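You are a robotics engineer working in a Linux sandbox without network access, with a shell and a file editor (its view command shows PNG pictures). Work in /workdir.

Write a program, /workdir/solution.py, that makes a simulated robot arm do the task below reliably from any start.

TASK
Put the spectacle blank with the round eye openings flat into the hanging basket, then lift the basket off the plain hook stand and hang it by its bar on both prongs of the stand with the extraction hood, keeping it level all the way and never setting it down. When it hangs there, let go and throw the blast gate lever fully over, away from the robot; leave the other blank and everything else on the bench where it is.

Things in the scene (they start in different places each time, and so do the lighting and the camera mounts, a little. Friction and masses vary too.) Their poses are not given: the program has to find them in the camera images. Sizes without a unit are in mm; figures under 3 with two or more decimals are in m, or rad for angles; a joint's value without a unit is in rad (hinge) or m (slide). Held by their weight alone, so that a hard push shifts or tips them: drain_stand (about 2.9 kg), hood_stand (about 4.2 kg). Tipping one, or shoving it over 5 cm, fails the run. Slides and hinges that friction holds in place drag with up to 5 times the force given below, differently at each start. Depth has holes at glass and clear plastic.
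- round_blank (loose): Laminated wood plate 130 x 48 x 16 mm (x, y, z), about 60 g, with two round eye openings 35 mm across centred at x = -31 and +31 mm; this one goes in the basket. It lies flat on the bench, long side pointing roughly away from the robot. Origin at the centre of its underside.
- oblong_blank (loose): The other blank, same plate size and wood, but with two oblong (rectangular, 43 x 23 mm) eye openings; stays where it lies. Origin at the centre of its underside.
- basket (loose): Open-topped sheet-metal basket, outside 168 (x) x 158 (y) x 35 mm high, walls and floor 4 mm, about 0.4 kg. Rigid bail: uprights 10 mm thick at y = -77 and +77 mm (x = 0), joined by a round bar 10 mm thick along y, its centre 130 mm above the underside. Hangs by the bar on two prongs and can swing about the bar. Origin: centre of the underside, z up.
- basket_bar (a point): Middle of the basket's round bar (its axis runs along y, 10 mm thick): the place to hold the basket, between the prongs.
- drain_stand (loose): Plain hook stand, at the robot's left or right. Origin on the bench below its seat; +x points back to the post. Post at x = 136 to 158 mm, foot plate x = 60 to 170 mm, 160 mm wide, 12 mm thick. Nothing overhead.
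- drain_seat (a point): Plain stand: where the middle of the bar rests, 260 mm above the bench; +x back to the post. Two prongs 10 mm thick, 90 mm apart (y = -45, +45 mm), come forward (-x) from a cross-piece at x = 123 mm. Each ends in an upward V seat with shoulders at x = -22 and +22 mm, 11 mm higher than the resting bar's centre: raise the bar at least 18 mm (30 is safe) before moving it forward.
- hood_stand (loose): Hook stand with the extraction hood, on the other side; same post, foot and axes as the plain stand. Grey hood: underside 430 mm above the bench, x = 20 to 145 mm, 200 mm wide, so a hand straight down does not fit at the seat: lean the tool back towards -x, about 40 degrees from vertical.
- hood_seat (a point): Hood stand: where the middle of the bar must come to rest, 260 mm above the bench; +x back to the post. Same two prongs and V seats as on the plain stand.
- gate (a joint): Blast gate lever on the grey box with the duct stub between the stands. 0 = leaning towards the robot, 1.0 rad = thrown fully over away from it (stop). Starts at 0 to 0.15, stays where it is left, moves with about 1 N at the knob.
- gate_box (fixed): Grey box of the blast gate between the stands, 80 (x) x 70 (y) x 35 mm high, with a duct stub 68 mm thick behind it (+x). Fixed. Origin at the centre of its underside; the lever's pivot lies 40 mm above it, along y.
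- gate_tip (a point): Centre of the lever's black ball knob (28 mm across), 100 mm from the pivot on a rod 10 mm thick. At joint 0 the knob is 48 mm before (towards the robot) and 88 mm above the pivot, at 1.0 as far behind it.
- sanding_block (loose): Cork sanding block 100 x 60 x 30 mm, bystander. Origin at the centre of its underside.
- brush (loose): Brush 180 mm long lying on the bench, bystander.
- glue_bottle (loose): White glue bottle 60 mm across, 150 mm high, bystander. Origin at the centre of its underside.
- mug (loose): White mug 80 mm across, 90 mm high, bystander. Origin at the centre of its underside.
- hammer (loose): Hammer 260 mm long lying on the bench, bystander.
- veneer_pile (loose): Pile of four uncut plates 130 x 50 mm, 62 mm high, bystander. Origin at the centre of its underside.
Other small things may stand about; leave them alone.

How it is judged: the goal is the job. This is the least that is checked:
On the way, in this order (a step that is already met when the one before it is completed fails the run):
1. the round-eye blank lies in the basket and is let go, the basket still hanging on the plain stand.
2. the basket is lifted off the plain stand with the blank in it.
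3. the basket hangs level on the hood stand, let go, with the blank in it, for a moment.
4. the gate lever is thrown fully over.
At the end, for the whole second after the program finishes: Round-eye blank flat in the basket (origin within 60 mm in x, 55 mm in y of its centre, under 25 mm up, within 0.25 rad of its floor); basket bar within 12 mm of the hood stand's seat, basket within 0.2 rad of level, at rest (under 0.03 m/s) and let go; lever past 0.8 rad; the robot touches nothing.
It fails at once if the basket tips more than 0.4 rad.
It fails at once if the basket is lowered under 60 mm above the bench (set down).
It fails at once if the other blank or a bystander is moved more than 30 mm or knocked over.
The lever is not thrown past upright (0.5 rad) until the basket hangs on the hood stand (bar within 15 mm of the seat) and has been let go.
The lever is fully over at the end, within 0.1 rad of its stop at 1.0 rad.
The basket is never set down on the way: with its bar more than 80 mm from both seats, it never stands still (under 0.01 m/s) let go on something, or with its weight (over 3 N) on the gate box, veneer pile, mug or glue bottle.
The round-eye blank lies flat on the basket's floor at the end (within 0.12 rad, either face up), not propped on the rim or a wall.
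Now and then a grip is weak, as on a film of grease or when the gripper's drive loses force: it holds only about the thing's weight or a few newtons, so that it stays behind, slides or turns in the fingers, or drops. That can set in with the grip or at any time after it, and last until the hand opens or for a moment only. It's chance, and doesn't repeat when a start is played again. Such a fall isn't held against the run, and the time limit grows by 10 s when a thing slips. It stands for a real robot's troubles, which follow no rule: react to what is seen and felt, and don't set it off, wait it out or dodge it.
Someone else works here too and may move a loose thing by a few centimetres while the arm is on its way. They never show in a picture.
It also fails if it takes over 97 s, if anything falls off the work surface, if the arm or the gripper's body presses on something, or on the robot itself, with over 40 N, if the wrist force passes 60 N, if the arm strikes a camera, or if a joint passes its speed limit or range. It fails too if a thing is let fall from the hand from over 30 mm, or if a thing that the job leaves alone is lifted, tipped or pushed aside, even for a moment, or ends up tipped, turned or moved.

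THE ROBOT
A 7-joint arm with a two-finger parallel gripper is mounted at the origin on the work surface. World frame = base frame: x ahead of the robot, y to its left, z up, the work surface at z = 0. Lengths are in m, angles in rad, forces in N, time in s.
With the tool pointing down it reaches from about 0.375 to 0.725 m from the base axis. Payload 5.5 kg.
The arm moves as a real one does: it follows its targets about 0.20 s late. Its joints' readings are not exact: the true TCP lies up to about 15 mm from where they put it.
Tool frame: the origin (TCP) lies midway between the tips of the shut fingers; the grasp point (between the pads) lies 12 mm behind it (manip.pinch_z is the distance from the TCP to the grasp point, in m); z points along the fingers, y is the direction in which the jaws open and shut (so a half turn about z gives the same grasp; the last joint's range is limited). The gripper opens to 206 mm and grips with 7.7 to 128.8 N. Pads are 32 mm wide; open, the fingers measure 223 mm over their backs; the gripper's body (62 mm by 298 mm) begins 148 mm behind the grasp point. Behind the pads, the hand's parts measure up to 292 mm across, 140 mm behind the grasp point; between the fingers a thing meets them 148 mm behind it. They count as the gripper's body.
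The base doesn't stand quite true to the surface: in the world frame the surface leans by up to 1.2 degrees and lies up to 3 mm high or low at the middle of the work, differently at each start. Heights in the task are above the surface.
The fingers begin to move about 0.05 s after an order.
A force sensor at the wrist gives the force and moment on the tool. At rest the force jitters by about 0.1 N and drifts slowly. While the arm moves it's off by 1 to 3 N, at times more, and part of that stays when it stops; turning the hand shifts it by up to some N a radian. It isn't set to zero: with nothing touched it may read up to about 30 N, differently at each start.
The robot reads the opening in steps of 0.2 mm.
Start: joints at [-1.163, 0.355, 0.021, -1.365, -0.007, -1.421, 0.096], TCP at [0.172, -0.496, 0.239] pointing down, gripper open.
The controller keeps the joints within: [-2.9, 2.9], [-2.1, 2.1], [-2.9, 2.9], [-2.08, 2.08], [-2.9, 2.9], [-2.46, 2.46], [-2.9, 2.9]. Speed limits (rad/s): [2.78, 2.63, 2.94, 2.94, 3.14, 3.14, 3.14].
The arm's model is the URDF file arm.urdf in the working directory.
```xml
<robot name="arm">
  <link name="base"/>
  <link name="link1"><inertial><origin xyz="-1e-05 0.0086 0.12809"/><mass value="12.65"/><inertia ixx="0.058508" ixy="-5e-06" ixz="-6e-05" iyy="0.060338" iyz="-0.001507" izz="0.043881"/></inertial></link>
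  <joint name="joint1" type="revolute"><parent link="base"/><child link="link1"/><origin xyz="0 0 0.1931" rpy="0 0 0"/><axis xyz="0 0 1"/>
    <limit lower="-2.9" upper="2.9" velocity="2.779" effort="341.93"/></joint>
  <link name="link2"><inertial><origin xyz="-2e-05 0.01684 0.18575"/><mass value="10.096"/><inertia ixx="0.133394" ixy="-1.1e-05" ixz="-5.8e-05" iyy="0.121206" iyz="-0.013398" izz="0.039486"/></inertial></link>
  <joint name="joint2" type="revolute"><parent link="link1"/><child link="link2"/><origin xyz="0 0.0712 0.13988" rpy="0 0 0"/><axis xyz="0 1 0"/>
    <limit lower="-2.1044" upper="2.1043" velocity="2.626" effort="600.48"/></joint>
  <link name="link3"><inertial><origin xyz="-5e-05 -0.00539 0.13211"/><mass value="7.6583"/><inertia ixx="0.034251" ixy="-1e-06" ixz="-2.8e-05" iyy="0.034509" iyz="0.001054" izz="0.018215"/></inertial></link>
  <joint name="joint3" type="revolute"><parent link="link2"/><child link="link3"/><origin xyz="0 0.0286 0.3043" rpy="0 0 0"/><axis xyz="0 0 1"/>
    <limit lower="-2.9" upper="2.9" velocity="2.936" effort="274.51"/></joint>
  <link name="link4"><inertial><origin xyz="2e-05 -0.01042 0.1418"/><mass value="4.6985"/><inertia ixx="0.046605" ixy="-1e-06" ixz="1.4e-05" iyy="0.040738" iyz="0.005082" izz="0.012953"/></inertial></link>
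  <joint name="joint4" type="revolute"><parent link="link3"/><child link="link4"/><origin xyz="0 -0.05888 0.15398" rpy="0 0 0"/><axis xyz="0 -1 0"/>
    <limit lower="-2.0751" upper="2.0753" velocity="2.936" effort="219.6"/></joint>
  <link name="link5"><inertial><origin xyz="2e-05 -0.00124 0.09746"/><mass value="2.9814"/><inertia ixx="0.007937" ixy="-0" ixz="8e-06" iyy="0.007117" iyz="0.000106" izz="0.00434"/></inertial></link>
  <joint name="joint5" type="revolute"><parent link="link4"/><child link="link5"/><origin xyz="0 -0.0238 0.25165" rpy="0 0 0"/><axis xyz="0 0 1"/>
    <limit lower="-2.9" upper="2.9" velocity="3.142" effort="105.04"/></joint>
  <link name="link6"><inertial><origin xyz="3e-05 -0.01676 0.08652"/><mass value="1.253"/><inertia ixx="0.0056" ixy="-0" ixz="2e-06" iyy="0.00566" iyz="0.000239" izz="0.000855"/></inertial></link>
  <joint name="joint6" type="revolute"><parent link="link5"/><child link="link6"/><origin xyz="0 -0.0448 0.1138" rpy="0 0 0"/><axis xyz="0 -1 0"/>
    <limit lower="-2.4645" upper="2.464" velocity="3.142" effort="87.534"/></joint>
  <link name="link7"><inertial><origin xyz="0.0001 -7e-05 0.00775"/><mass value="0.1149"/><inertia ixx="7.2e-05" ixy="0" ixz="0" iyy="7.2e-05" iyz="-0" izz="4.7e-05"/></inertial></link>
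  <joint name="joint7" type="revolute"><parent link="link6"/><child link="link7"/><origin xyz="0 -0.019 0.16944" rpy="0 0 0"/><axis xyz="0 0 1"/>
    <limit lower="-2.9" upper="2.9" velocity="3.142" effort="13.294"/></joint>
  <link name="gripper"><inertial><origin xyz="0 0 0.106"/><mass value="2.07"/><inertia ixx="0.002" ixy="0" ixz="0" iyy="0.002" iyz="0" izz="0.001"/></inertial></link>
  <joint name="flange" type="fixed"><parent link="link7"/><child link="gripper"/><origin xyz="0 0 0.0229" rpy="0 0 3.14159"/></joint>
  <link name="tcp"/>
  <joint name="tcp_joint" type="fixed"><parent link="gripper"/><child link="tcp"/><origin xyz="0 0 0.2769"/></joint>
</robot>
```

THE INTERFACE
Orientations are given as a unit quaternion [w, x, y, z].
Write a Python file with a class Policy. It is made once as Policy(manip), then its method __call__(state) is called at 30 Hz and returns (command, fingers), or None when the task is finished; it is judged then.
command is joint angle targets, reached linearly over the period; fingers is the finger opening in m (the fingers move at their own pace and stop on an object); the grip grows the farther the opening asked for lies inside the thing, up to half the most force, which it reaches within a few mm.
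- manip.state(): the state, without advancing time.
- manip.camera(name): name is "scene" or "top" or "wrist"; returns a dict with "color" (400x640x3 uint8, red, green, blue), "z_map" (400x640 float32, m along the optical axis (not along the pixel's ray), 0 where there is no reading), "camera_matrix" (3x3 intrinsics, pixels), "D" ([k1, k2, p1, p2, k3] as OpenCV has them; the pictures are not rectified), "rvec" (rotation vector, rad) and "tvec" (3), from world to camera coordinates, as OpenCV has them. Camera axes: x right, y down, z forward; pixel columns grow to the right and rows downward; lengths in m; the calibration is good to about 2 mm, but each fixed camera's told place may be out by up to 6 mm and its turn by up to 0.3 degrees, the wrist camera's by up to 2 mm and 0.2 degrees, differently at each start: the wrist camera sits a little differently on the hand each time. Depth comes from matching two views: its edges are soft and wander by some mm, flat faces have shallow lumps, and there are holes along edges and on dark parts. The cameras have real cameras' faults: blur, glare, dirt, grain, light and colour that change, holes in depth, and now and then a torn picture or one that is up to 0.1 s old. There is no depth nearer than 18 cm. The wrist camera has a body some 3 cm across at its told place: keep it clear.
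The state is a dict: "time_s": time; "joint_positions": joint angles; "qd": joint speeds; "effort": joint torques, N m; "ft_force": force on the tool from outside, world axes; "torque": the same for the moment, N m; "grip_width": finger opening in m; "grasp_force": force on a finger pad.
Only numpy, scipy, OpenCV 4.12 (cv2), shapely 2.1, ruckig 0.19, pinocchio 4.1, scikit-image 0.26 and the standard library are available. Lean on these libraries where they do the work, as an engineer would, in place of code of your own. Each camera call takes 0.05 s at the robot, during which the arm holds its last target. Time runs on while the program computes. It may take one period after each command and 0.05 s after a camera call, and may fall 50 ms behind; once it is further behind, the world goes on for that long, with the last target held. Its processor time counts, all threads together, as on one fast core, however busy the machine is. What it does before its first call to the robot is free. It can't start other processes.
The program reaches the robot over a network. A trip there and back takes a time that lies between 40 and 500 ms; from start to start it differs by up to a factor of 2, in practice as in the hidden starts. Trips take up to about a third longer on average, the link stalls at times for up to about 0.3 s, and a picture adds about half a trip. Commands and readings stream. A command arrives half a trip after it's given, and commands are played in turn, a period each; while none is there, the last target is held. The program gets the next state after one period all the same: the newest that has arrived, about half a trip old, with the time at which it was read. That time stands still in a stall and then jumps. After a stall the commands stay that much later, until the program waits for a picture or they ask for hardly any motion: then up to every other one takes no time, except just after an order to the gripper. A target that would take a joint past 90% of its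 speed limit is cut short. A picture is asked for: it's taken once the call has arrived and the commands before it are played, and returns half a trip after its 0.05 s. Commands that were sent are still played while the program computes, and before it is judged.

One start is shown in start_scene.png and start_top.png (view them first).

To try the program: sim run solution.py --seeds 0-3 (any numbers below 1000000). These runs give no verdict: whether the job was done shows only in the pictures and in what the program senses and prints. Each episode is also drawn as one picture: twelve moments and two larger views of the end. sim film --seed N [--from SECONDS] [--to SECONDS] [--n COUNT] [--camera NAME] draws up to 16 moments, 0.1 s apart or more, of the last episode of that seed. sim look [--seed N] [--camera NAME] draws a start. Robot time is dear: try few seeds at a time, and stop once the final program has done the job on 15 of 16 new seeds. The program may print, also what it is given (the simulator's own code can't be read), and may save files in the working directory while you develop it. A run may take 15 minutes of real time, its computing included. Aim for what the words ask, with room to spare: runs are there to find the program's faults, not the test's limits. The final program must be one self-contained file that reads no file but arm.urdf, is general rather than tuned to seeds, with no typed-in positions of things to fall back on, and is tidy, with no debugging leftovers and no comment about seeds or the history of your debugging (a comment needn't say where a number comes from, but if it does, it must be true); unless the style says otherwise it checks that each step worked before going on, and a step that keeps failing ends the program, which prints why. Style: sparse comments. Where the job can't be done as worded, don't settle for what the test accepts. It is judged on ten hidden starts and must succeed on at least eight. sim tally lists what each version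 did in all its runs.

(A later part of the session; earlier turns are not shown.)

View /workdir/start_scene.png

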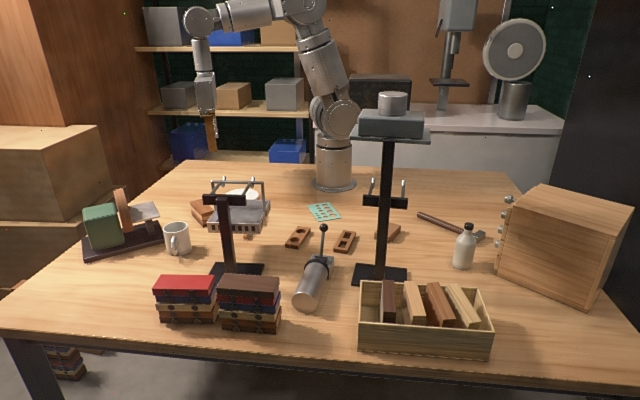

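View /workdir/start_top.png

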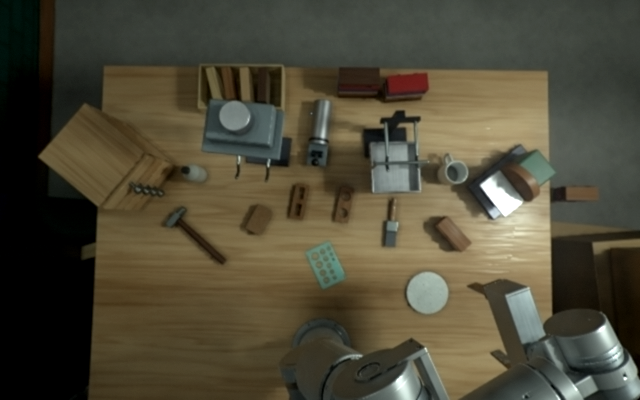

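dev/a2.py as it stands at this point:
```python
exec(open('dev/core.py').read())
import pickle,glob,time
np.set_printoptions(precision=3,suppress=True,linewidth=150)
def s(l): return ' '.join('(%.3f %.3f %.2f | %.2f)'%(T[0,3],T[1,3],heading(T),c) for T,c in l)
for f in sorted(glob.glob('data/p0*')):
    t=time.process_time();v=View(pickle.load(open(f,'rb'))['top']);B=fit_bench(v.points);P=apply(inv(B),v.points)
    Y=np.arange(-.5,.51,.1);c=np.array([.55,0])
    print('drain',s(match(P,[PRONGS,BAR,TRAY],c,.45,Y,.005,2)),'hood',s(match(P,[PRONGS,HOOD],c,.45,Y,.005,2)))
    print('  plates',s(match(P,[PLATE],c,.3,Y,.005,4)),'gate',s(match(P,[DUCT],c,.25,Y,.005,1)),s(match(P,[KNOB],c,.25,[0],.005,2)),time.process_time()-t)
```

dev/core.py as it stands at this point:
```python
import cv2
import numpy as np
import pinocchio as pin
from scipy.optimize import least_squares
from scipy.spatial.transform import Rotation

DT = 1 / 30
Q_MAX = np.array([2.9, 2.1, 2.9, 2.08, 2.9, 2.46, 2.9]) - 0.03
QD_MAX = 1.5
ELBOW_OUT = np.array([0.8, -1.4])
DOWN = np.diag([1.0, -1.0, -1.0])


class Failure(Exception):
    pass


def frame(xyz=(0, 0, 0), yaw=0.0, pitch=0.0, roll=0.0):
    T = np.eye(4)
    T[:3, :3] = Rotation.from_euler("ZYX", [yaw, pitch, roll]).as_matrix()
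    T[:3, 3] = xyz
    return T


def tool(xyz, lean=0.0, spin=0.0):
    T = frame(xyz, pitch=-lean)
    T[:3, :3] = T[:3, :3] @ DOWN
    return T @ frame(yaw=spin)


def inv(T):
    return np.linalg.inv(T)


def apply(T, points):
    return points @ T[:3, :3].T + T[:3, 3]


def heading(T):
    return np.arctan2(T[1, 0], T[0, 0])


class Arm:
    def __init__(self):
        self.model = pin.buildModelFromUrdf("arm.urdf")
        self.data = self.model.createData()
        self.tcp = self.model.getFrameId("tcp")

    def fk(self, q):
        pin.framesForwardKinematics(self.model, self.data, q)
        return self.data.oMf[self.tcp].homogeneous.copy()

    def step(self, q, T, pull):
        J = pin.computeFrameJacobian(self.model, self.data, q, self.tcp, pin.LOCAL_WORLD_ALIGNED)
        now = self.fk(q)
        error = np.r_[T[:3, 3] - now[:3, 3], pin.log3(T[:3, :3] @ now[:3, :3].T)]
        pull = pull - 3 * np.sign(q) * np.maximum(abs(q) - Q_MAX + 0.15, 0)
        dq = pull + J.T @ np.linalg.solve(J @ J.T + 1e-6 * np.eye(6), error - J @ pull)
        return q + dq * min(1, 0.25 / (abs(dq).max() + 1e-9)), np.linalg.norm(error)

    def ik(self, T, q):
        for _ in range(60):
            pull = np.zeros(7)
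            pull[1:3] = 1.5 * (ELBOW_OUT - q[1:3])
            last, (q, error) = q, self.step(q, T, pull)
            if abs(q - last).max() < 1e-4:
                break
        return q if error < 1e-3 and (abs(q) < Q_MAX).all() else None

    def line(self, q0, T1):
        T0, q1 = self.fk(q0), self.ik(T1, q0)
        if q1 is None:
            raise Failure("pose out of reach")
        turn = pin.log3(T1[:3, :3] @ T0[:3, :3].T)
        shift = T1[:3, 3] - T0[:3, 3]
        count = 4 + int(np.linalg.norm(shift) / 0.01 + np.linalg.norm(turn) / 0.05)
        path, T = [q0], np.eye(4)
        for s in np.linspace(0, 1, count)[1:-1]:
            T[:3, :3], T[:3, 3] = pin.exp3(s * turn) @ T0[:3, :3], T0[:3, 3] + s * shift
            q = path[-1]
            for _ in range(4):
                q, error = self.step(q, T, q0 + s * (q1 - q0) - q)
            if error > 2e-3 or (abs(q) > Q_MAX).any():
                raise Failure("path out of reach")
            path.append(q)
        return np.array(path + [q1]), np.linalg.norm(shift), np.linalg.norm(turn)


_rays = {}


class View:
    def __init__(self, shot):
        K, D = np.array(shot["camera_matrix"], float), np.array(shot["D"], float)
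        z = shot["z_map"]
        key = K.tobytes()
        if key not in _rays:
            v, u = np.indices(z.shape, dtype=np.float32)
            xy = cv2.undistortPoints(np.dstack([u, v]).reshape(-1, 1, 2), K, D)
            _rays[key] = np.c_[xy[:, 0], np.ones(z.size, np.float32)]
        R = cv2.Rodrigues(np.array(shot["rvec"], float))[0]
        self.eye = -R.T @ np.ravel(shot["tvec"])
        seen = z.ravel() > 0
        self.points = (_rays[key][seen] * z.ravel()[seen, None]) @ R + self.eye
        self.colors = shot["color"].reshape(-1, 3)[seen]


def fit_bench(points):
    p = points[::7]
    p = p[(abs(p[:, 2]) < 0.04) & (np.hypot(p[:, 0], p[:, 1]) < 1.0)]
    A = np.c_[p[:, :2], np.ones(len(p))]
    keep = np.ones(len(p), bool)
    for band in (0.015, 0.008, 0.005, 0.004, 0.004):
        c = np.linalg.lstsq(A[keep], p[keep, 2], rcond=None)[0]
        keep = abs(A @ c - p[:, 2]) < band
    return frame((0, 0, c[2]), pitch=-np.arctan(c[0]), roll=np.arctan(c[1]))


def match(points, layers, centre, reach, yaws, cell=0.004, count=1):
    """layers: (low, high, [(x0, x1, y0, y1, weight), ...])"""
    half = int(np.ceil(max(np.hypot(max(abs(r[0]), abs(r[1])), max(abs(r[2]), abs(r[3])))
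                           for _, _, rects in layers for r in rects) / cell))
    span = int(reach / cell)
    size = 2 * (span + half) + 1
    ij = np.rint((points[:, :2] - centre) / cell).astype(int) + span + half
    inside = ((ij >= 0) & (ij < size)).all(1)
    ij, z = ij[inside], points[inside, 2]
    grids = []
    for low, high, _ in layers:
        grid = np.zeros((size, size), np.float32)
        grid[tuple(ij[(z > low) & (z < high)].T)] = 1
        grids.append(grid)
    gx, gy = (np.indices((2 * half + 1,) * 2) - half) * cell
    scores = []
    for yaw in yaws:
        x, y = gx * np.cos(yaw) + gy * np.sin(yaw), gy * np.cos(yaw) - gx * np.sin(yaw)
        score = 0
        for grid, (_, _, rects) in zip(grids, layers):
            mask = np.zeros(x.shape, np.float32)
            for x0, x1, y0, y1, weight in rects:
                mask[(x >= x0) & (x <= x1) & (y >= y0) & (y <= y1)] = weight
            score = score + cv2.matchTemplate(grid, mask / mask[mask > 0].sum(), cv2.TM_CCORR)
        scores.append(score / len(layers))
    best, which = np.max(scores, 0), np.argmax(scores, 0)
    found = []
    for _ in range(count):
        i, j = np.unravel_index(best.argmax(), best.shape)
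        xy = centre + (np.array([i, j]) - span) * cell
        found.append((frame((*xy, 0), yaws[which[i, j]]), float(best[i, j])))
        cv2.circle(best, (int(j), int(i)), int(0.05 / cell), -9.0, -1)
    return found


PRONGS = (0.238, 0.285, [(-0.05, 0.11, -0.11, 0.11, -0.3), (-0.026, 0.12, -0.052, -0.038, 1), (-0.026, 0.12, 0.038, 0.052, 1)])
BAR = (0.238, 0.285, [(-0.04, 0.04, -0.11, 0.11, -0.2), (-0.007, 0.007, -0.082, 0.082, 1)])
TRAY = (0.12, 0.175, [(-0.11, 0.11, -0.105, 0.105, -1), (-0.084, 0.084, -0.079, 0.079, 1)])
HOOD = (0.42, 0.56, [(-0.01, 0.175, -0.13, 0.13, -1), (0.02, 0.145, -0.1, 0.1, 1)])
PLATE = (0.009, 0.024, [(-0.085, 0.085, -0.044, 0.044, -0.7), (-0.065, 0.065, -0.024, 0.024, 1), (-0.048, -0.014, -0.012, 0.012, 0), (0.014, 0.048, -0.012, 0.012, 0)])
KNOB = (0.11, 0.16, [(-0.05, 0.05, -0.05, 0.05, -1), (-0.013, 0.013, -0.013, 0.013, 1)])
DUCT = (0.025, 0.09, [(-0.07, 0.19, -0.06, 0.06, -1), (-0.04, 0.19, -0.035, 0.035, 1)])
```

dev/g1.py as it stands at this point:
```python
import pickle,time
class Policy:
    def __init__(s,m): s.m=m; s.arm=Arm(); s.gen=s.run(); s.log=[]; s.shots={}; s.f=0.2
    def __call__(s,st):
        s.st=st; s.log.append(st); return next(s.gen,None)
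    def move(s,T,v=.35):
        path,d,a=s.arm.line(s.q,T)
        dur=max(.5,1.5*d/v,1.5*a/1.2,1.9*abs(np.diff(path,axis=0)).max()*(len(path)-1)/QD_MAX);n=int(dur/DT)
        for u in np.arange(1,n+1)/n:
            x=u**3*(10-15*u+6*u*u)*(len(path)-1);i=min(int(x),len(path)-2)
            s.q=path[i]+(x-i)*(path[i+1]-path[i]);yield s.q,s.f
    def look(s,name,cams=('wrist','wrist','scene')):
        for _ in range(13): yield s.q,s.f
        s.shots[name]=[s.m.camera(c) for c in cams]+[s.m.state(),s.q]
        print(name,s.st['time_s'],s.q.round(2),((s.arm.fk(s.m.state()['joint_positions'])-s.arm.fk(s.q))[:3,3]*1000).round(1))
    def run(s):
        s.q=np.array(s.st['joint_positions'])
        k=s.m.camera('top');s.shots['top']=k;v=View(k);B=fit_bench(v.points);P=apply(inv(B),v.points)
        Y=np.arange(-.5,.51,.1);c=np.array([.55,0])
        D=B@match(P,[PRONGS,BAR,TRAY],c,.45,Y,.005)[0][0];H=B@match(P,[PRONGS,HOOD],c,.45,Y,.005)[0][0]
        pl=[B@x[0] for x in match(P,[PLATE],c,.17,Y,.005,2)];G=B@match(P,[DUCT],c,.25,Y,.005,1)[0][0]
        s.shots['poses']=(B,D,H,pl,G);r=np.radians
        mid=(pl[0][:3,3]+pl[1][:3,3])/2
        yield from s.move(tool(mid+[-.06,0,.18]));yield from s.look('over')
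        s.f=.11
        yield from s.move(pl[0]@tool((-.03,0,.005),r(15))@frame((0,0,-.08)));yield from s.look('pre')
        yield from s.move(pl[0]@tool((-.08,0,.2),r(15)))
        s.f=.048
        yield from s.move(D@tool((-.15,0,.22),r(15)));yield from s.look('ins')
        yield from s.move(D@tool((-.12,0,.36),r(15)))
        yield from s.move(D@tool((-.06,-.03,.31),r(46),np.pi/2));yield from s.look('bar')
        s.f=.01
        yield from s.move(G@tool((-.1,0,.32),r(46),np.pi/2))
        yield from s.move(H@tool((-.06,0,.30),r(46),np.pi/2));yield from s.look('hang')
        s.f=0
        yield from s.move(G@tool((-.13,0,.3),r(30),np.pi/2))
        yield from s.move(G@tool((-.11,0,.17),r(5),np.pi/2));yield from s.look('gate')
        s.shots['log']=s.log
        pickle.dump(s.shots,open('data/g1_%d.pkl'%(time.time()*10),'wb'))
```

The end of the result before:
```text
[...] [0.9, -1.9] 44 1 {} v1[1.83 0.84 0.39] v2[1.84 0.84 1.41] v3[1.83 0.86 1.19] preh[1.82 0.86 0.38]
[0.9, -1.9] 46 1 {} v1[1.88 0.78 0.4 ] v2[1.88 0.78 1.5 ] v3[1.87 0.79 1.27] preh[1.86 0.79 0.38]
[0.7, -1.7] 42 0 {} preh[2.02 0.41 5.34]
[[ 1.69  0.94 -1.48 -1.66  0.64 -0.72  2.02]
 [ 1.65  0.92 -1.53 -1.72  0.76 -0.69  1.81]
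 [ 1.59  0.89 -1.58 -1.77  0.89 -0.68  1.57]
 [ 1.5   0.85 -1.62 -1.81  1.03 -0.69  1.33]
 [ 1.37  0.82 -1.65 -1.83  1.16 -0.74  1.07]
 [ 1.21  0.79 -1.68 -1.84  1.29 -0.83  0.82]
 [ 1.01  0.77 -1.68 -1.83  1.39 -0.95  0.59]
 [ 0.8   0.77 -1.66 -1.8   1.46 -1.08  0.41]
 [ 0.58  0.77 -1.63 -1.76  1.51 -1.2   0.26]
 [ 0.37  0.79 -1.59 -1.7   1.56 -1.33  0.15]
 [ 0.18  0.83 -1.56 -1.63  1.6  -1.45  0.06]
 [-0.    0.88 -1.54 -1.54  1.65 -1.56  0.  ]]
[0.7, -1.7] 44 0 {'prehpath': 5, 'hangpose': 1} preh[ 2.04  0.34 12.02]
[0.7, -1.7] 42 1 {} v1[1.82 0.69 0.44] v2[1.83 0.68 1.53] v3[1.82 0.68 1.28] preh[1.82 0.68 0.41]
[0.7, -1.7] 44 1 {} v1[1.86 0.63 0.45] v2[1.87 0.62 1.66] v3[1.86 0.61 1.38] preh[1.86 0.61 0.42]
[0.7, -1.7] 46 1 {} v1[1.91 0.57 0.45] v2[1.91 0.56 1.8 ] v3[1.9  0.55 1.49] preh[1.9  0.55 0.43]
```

```bash
cd /workdir; python - <<'E'
s=open('dev/core.py').read()
s=s.replace("ELBOW_OUT = np.array([0.8, -1.4])","ELBOW_UP, ELBOW_OUT, ELBOW_FAR_OUT = (0.6, 0.0), (0.8, -1.25), (0.9, -1.9)")
s=s.replace("(ELBOW_OUT - q[1:3])","(elbow - q[1:3])").replace("def ik(self, T, q)","def ik(self, T, q, elbow)").replace("def line(self, q0, T1)","def line(self, q0, T1, elbow)").replace("self.ik(T1, q0)","self.ik(T1, q0, elbow)")
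open('dev/core.py','w').write(s)
s=open('dev/g1.py').read()
s=s.replace("line(s.q,T)","line(s.q,T,s.e)").replace("s.f=0.2","s.f=0.2;s.e=ELBOW_OUT")
s=s.replace("        yield from s.move(D@tool((-.06,-.03","        s.e=ELBOW_FAR_OUT\n        yield from s.move(D@tool((-.06,-.03")
s=s.replace("G@tool((-.1,0,.32),r(46)","G@tool((-.07,0,.33),r(46)")
s=s.replace("        yield from s.move(G@tool((-.13,0,.3),r(30),np.pi/2))","        s.e=ELBOW_OUT\n        yield from s.move(G@tool((-.13,0,.3),r(20),np.pi/2));s.e=ELBOW_UP")
s=s.replace("        pickle.dump","        if 0:pickle.dump").replace("        print(name,","        s.shots['log']=s.log;pickle.dump(s.shots,open(s.fn,'wb'));print(name,").replace("s.log=[];","s.log=[];s.fn='data/g1_%d.pkl'%(time.time()*10);")
open('dev/g1.py','w').write(s)
E
cat dev/core.py dev/g1.py > dev/run.py; sim run dev/run.py --seeds 0-1; ls data
```

```text
seed 0: ran (21.26 s, 0.05 s of it while the program computed)
  peaks (forces smoothed over 0.04 s; joint_speed as a share of its limit): {'wrist_N': 4.27, 'joint_speed': 0.52}
  printed:
    over 3.8167 [ 0.64  0.84 -1.22 -1.36  0.78 -1.46 -0.53] [-0.  0. -0.]
    pre 5.4833 [ 0.6   0.84 -1.21 -1.77  1.08 -1.   -0.89] [ 0.2 -0.   0.1]
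    ins 7.7333 [ 0.24  0.75 -1.28 -1.42  0.92 -1.32 -0.86] [ 0.4  1.2 -0. ]
    bar 11.45 [ 0.08  1.01 -1.79 -1.7   1.78 -1.62  0.12] [0.  0.2 0. ]
    hang 14.9583 [ 1.51  1.07 -1.74 -1.7   1.38 -0.92  1.12] [ 0.  -0.1  0.1]
    gate 19.2583 [ 0.03  0.41 -0.05 -1.48  0.04 -1.18  1.43] [ 0.1 -0.   0.2]
seed 1: ran (20.17 s, 0.05 s of it while the program computed)
  peaks (forces smoothed over 0.04 s; joint_speed as a share of its limit): {'wrist_N': 4.62, 'joint_speed': 0.52}
  printed:
    over 4.0167 [ 0.76  0.8  -1.25 -1.47  0.76 -1.41 -0.51] [ 0. -0.  0.]
    pre 5.6333 [ 1.19  0.85 -1.2  -1.8   0.92 -0.9  -0.13] [0.3 0.  0.3]
    ins 7.5917 [ 1.31  0.76 -1.28 -1.46  0.75 -1.21 -0.08] [-0.2 -0.3 -0.1]
    bar 11.1917 [ 1.49  1.02 -1.78 -1.77  1.39 -0.95  1.  ] [-0.1 -0.1 -0.1]
    hang 14.4167 [ 0.08  1.02 -1.78 -1.73  1.78 -1.75 -0.05] [ 0.1  0.2 -0.1]
    gate 18.275 [ 0.04  0.48 -0.03 -1.38  0.04 -1.21  1.37] [ 0.2 -0.   0.2]
seed 0 drawn, picture: /workdir/pics/film_14_0.png
seed 1 drawn, picture: /workdir/pics/film_14_1.png
2 run
g1_17992174030.pkl
p0_17992166378.pkl
p0_17992166420.pkl
p0_17992168749.pkl
p0_17992168778.pkl
p0_17992168785.pkl
p0_17992168786.pkl
p0_17992168989.pkl
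p0_17992168996.pkl
p0_17992169013.pkl
```

```bash
cd /workdir; cat > dev/v1.py <<'E'
exec(open('dev/core.py').read())
import pickle,glob,sys
d=pickle.load(open(sorted(glob.glob('data/g1*'))[-1],'rb'));B=d['poses'][0]
rows=[];sc=[]
for n in ('over','pre','ins','bar','hang','gate'):
    k=d[n][0];v=View(k);h=np.zeros(400*640);s=k['z_map'].ravel()>0;h[s]=apply(inv(B),v.points)[:,2]
    top=.04 if n in('over','pre') else .33
    im=cv2.applyColorMap((np.clip((h+.01)/top,0,1)*255).astype(np.uint8).reshape(400,640),cv2.COLORMAP_TURBO);im[k['z_map']==0]=0
    rows.append(np.hstack([k['color'][...,::-1],im])[:275]);sc.append(cv2.resize(d[n][2]['color'][:320,140:460,::-1],None,fx=1.6,fy=1.6,interpolation=cv2.INTER_CUBIC))
    print(n,(inv(B)@fit_bench(v.points))[2].round(4))
cv2.imwrite('m.png',np.vstack(rows));cv2.imwrite('m2.png',np.vstack([np.hstack(sc[:3]),np.hstack(sc[3:])]))
E
python dev/v1.py
```

View /workdir/m.png

View /workdir/m2.png

```text
over [ 4.6e-03 -6.0e-04  1.0e+00 -8.0e-04]
pre [ 4.1e-03 -7.0e-04  1.0e+00 -1.4e-03]
ins [ 0.0032 -0.0025  1.     -0.0012]
bar [ 0.003  -0.0049  1.     -0.0028]
hang [ 0.0077 -0.0044  1.     -0.0017]
gate [ 0.011  -0.0036  0.9999 -0.004 ]
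```

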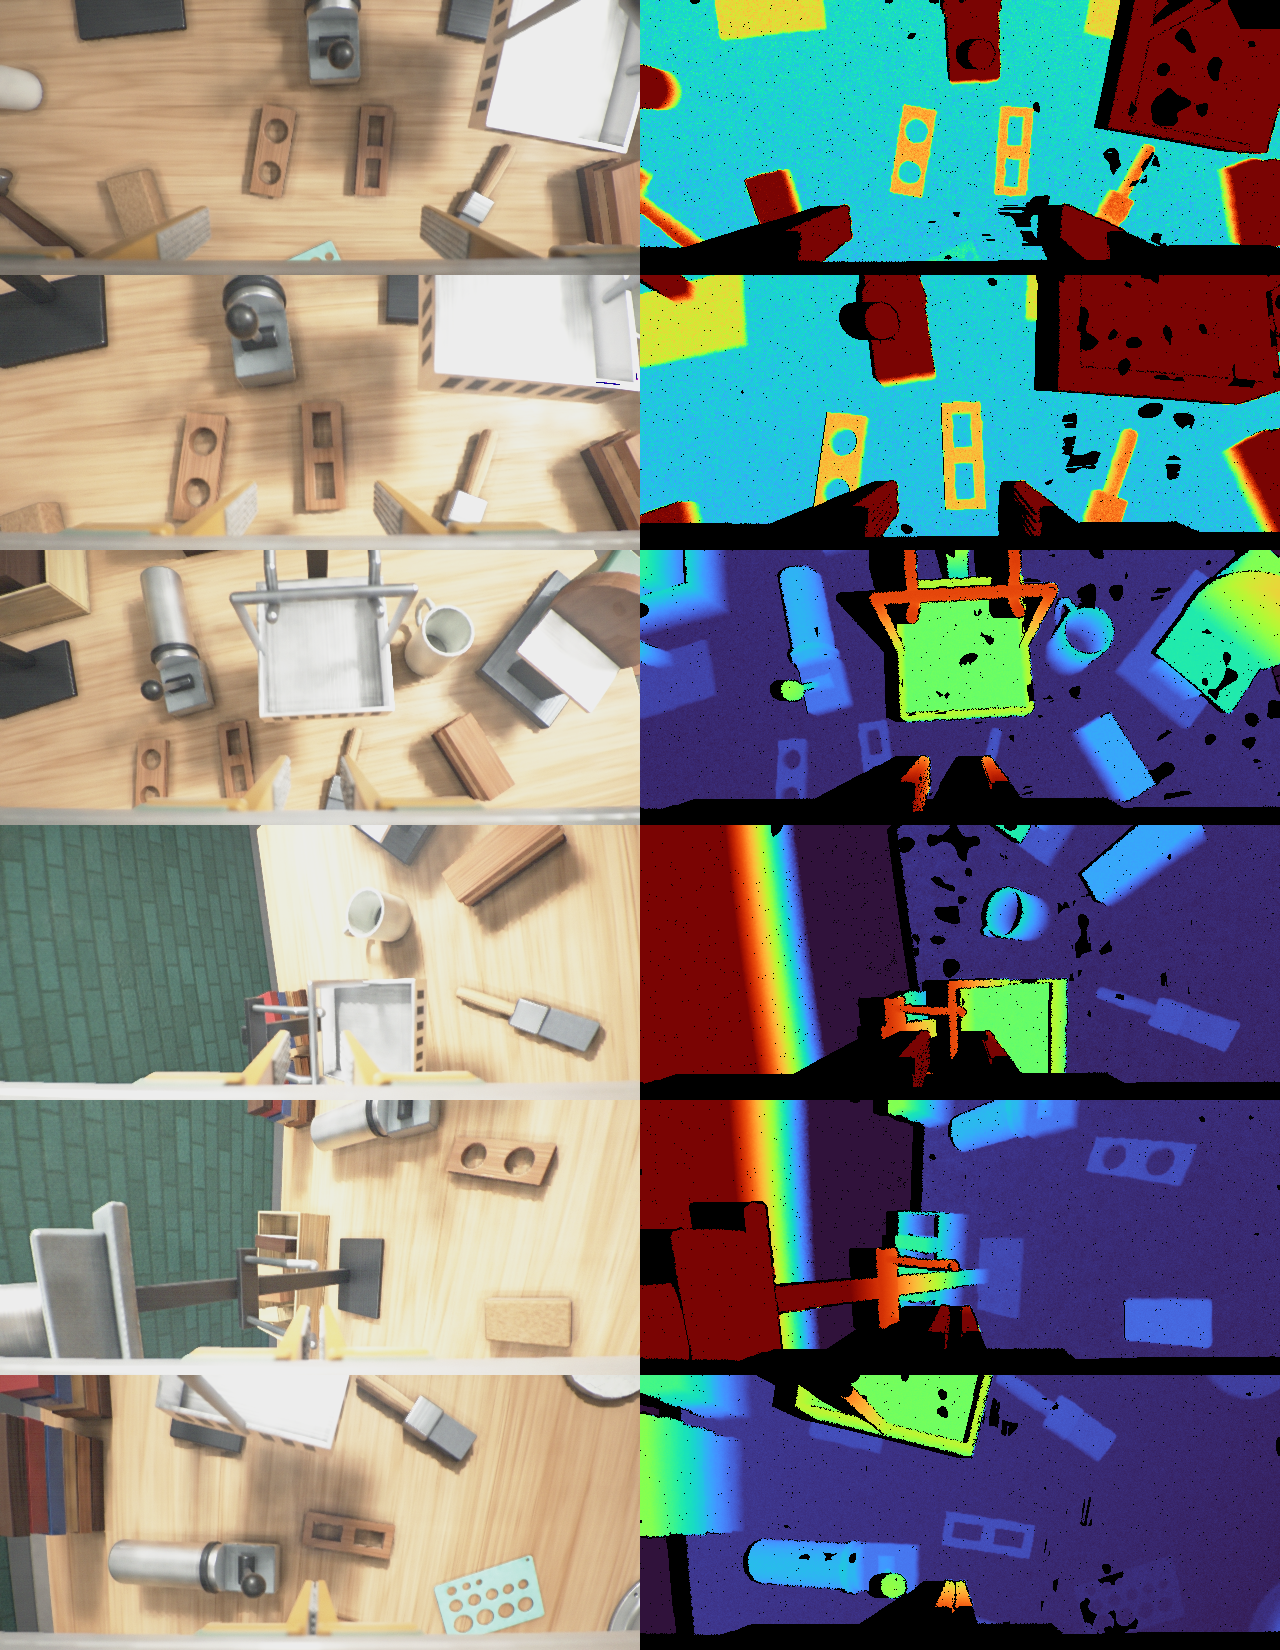

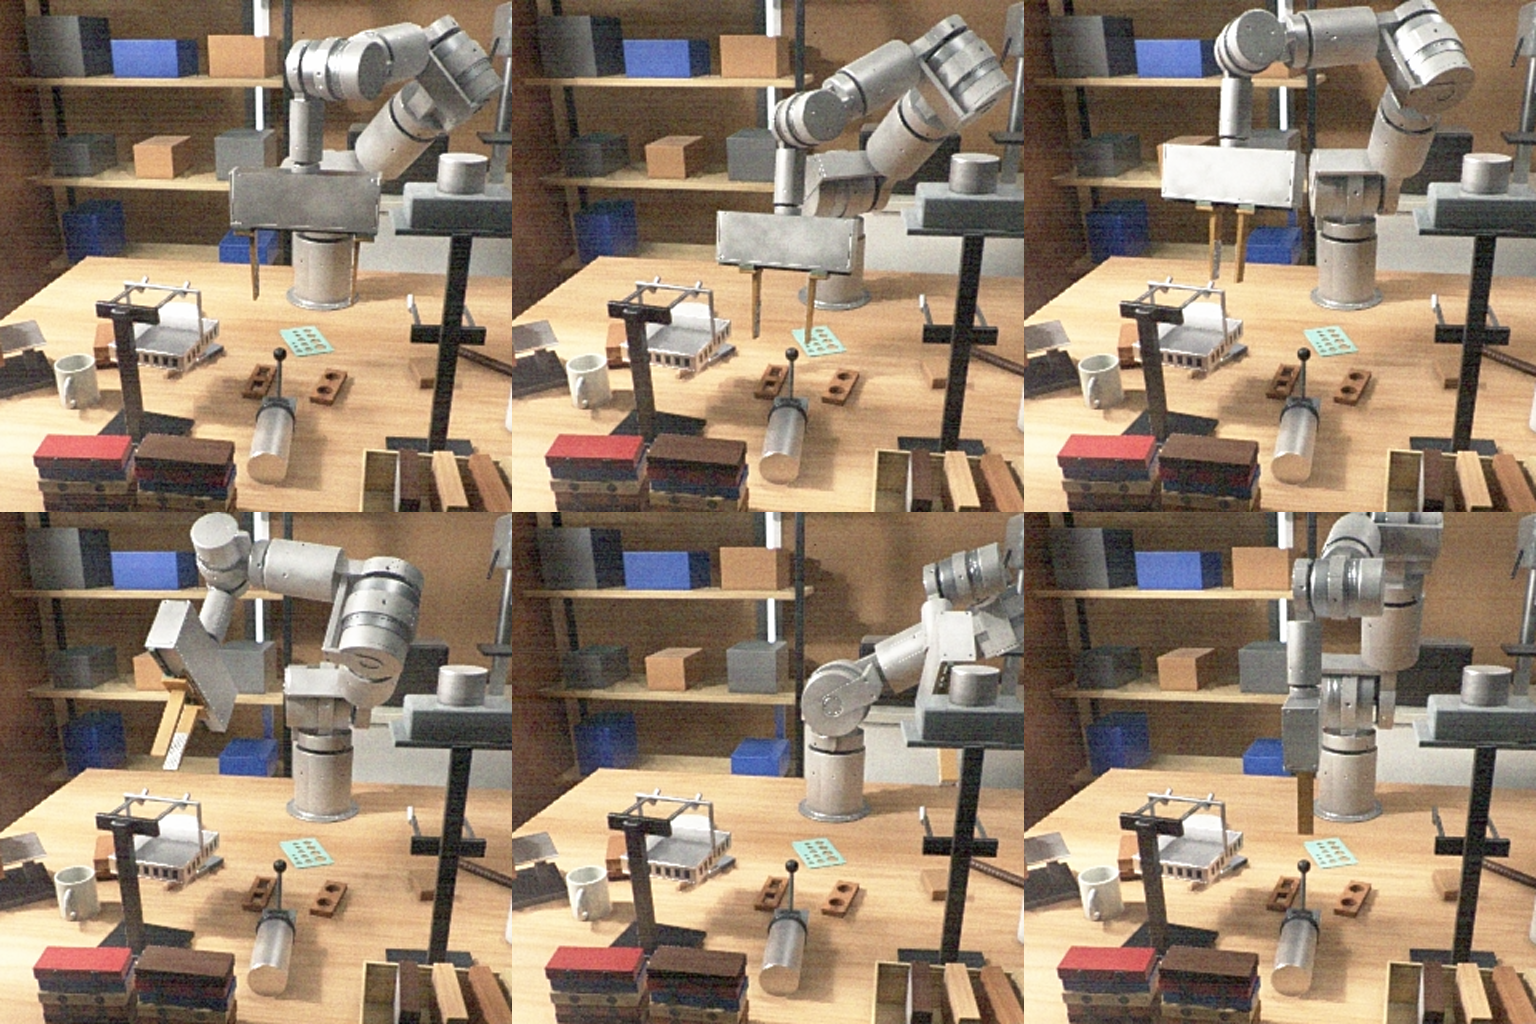

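```bash
cd /workdir; cat > dev/plot.py <<'E'
def scat(P,ax,lo,hi,s=2000,cax=None,cr=None):
    w,h=int((hi[0]-lo[0])*s),int((hi[1]-lo[1])*s);im=np.full((h,w,3),255,np.uint8)
    for a in range(int(np.ceil(lo[0]*100)),int(hi[0]*100)+1):
        x=int((a/100-lo[0])*s);cv2.line(im,(x,0),(x,h),(150,)*3 if a%5==0 else (230,)*3)
        if a%5==0:cv2.putText(im,str(a*10),(x,12),0,.4,0)
    for a in range(int(np.ceil(lo[1]*100)),int(hi[1]*100)+1):
        y=h-int((a/100-lo[1])*s);cv2.line(im,(0,y),(w,y),(150,)*3 if a%5==0 else (230,)*3)
        if a%5==0:cv2.putText(im,str(a*10),(0,y),0,.4,0)
    c=3-sum(ax);m=(P[:,c]>cr[0])&(P[:,c]<cr[1]);P=P[m]
    x=((P[:,ax[0]]-lo[0])*s).astype(int);y=h-((P[:,ax[1]]-lo[1])*s).astype(int);m=(x>=0)&(x<w-1)&(y>=0)&(y<h-1)
    if len(P):
      col=cv2.applyColorMap(((P[:,c]-cr[0])/(cr[1]-cr[0])*255).astype(np.uint8)[:,None],cv2.COLORMAP_TURBO)[:,0]
      for dx in (0,1):im[y[m]+dx,x[m]]=col[m];im[y[m]+dx,x[m]+1]=col[m]
    return im
def grid(rows,f='m.png'):
    rs=[]
    for r in rows:
        h=max(i.shape[0] for i in r);rs.append(np.hstack([np.pad(i,((0,h-i.shape[0]),(0,4),(0,0))) for i in r]))
    w=max(i.shape[1] for i in rs);cv2.imwrite(f,np.vstack([np.pad(i,((0,4),(0,w-i.shape[1]),(0,0))) for i in rs]))
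E
cat > dev/v2.py <<'E'
exec(open('dev/core.py').read());exec(open('dev/plot.py').read())
import pickle,glob,sys
d=pickle.load(open(sorted(glob.glob('data/g1*'))[-1],'rb'));B,D,H,pl,G=d['poses'];arm=Arm()
def pts(n,T): return apply(inv(T),np.vstack([View(k).points for k in d[n][:2]]))
rows=[]
for n,T in (('ins',D),('bar',D)):
    P=pts(n,T);rows.append([scat(P,(0,2),(-.11,.11),(.18,.31),cr=(-.1,.1)),scat(P,(0,1),(-.11,-.1),(.18,.1),cr=(.12,.3)),scat(P,(1,2),(-.1,.11),(.1,.31),cr=(-.1,.16))])
P=pts('hang',H);rows.append([scat(P,(0,2),(-.11,.2),(.18,.52),cr=(-.11,.11)),scat(P,(0,1),(-.11,-.12),(.18,.12),cr=(.22,.3)),scat(P,(1,2),(-.12,.2),(.12,.52),cr=(-.05,.16))])
grid(rows)
rows=[]
for n in ('over','pre','gate'):
    P=pts(n,arm.fk(d[n][3]['joint_positions']));w=d[n][3]['grip_width'];print(w)
    rows.append([scat(P,(1,2),(-.125,-.08),(.125,.01),s=4000,cr=(-.03,.03)),scat(P,(0,2),(-.04,-.08),(.04,.01),s=4000,cr=(-.13,.13))])
P=pts('gate',G);rows.append([scat(P,(0,2),(-.1,0),(.2,.16),s=2500,cr=(-.05,.05)),scat(P,(0,1),(-.1,-.07),(.2,.07),s=2500,cr=(.01,.15))])
grid(rows,'m2.png')
E
python dev/v2.py
```

View /workdir/m.png

View /workdir/m2.png

```text
0.20001300000000002
0.109934
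0.000418
```

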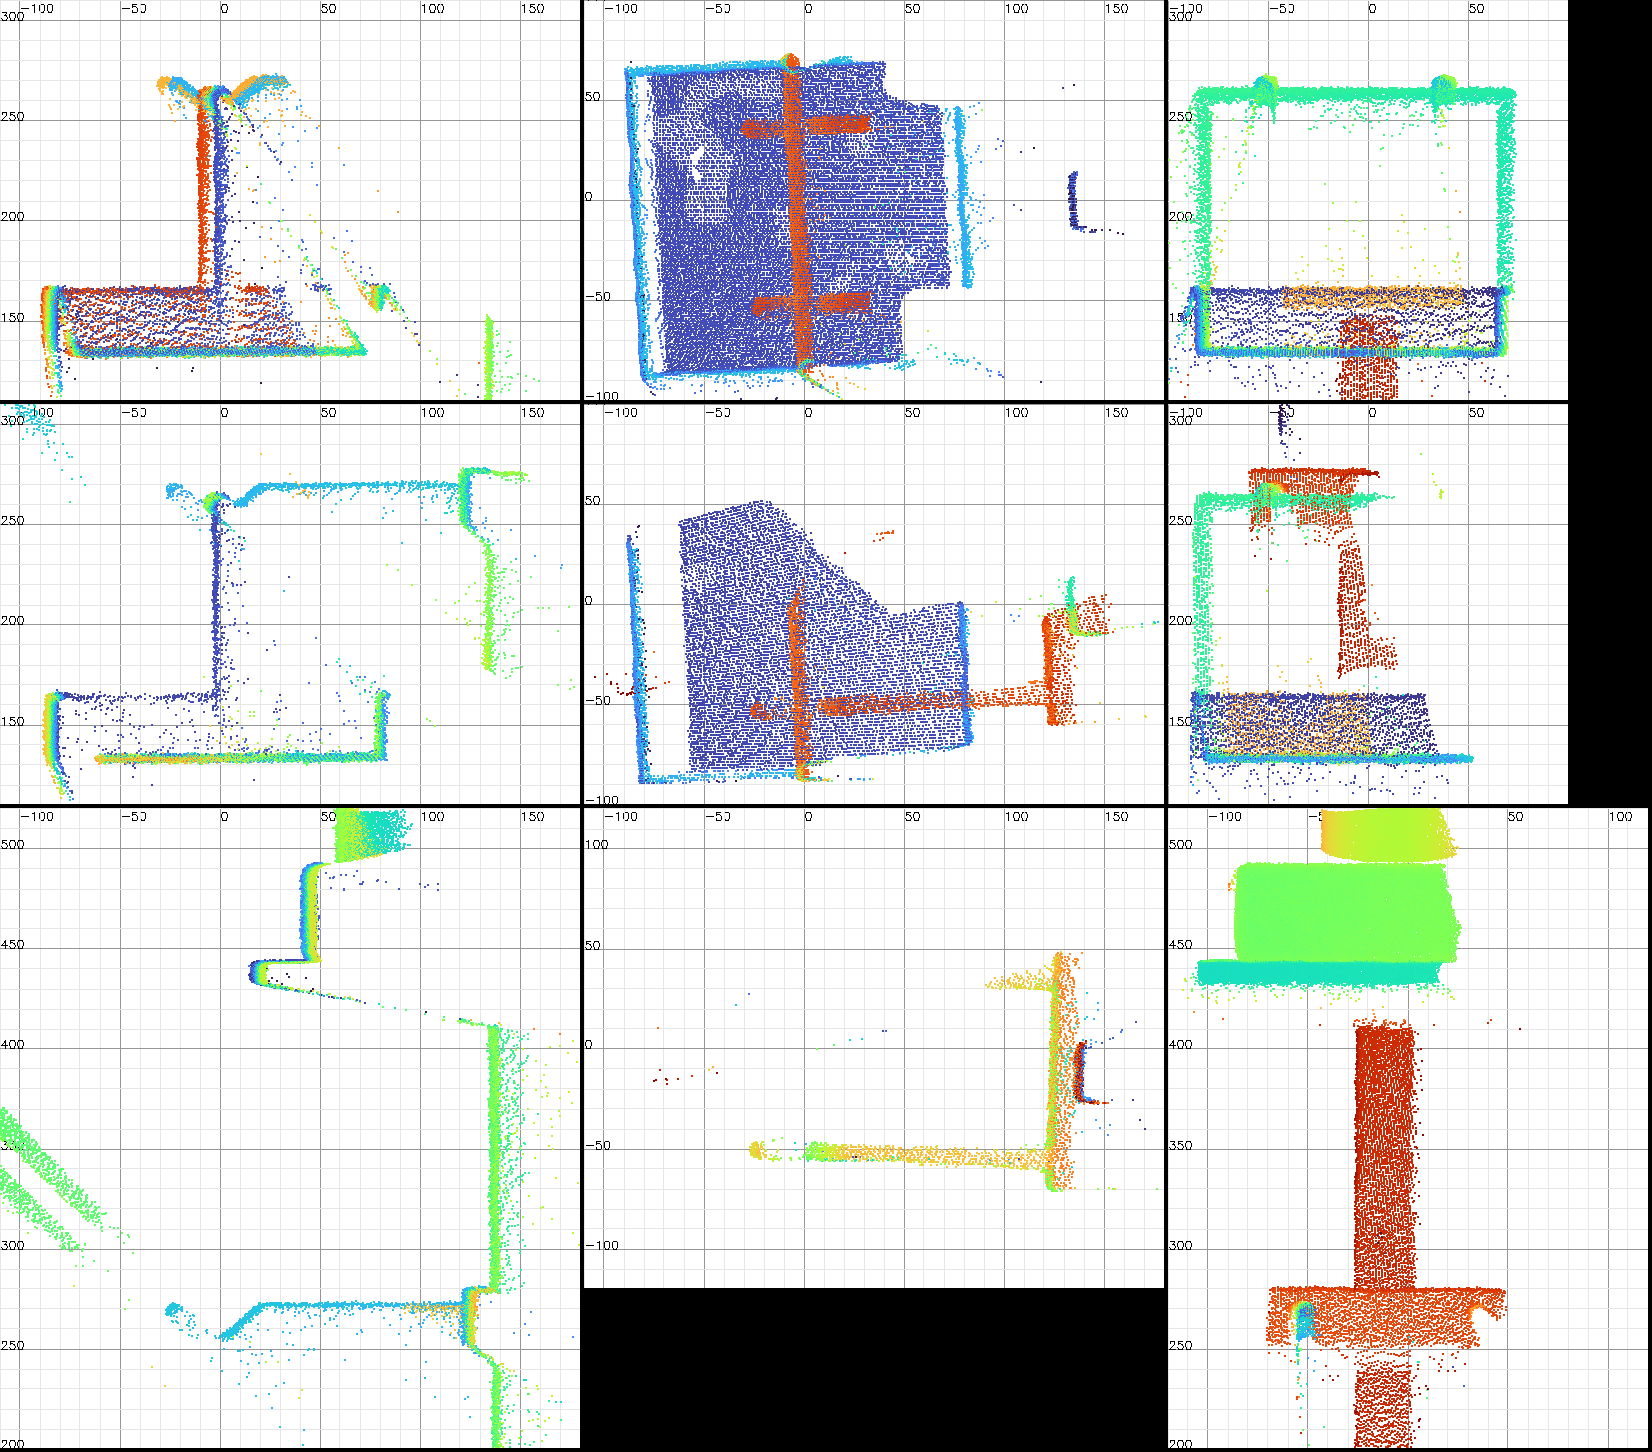

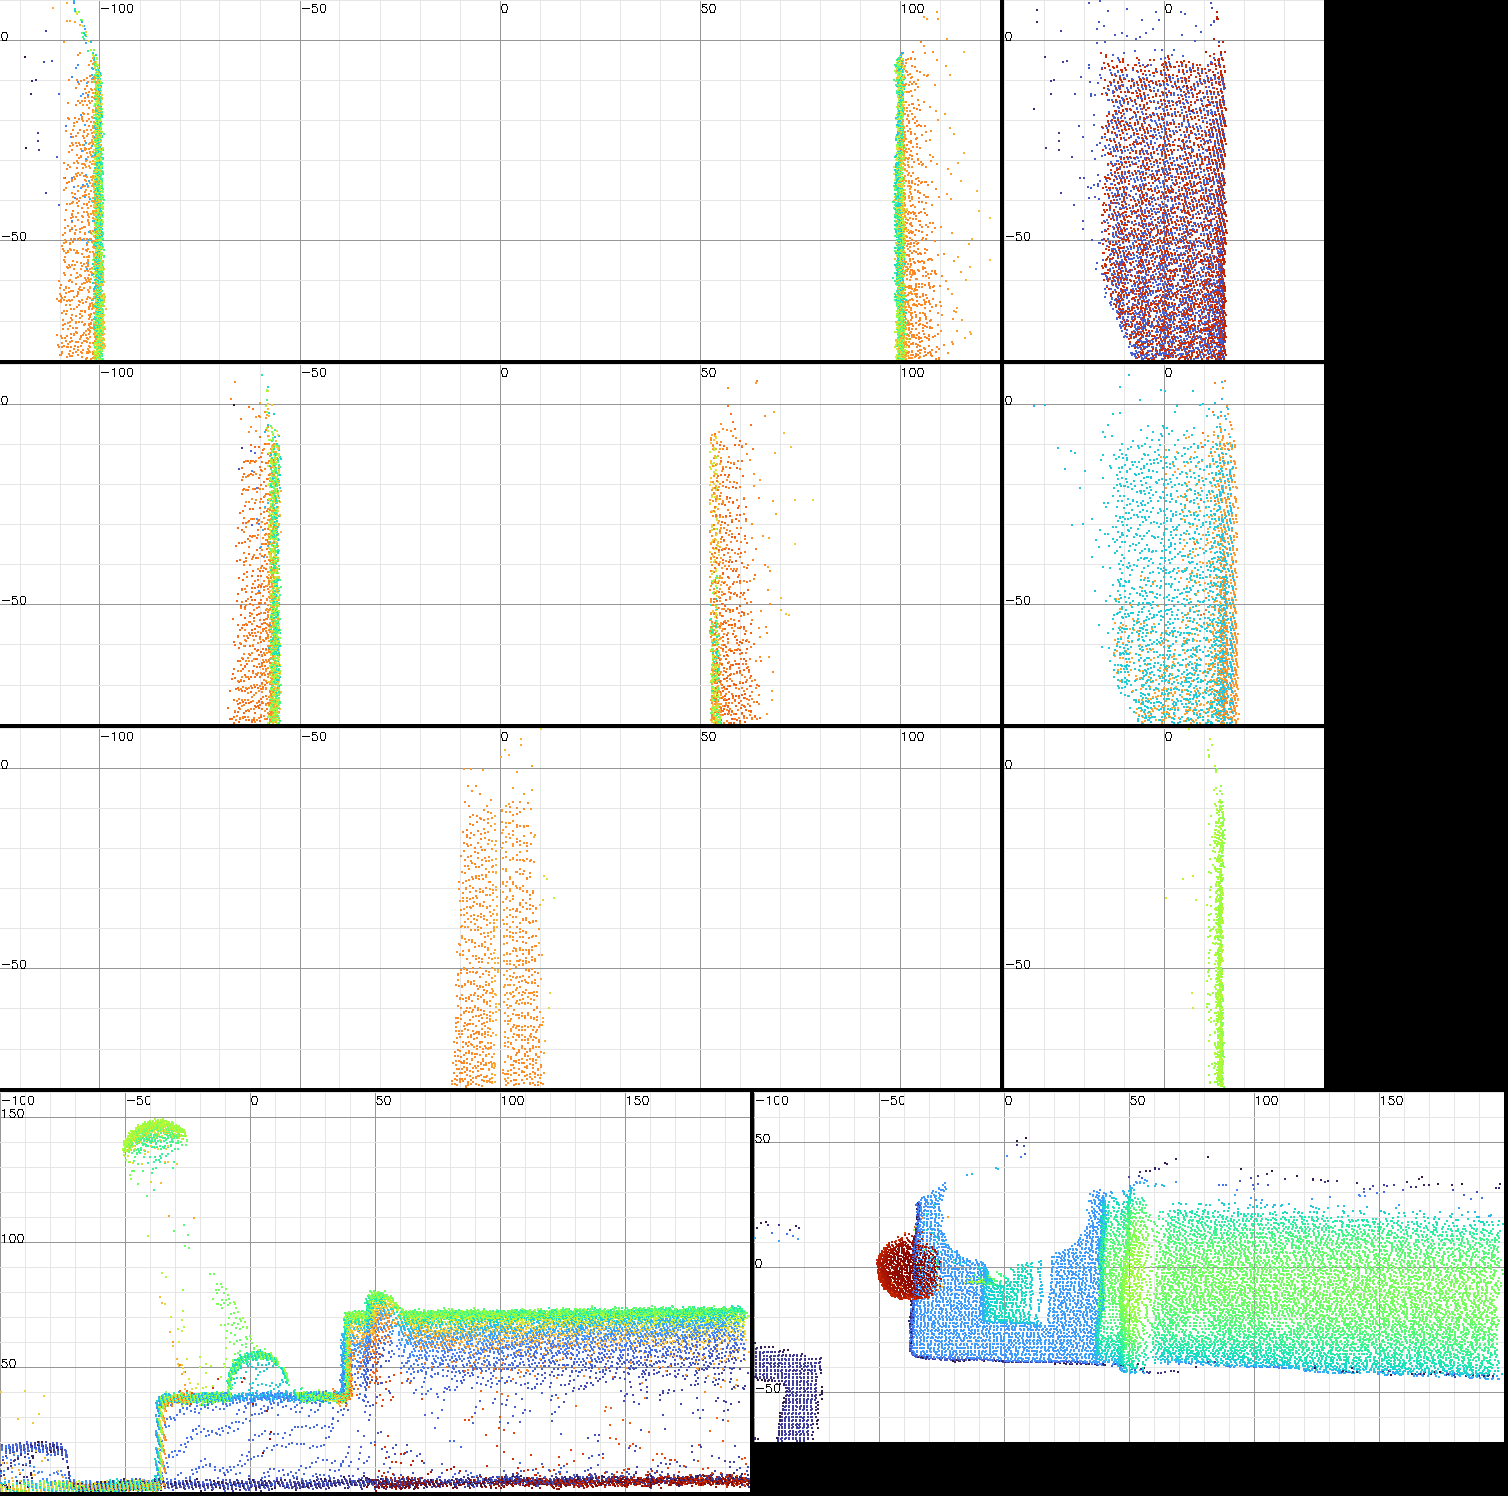

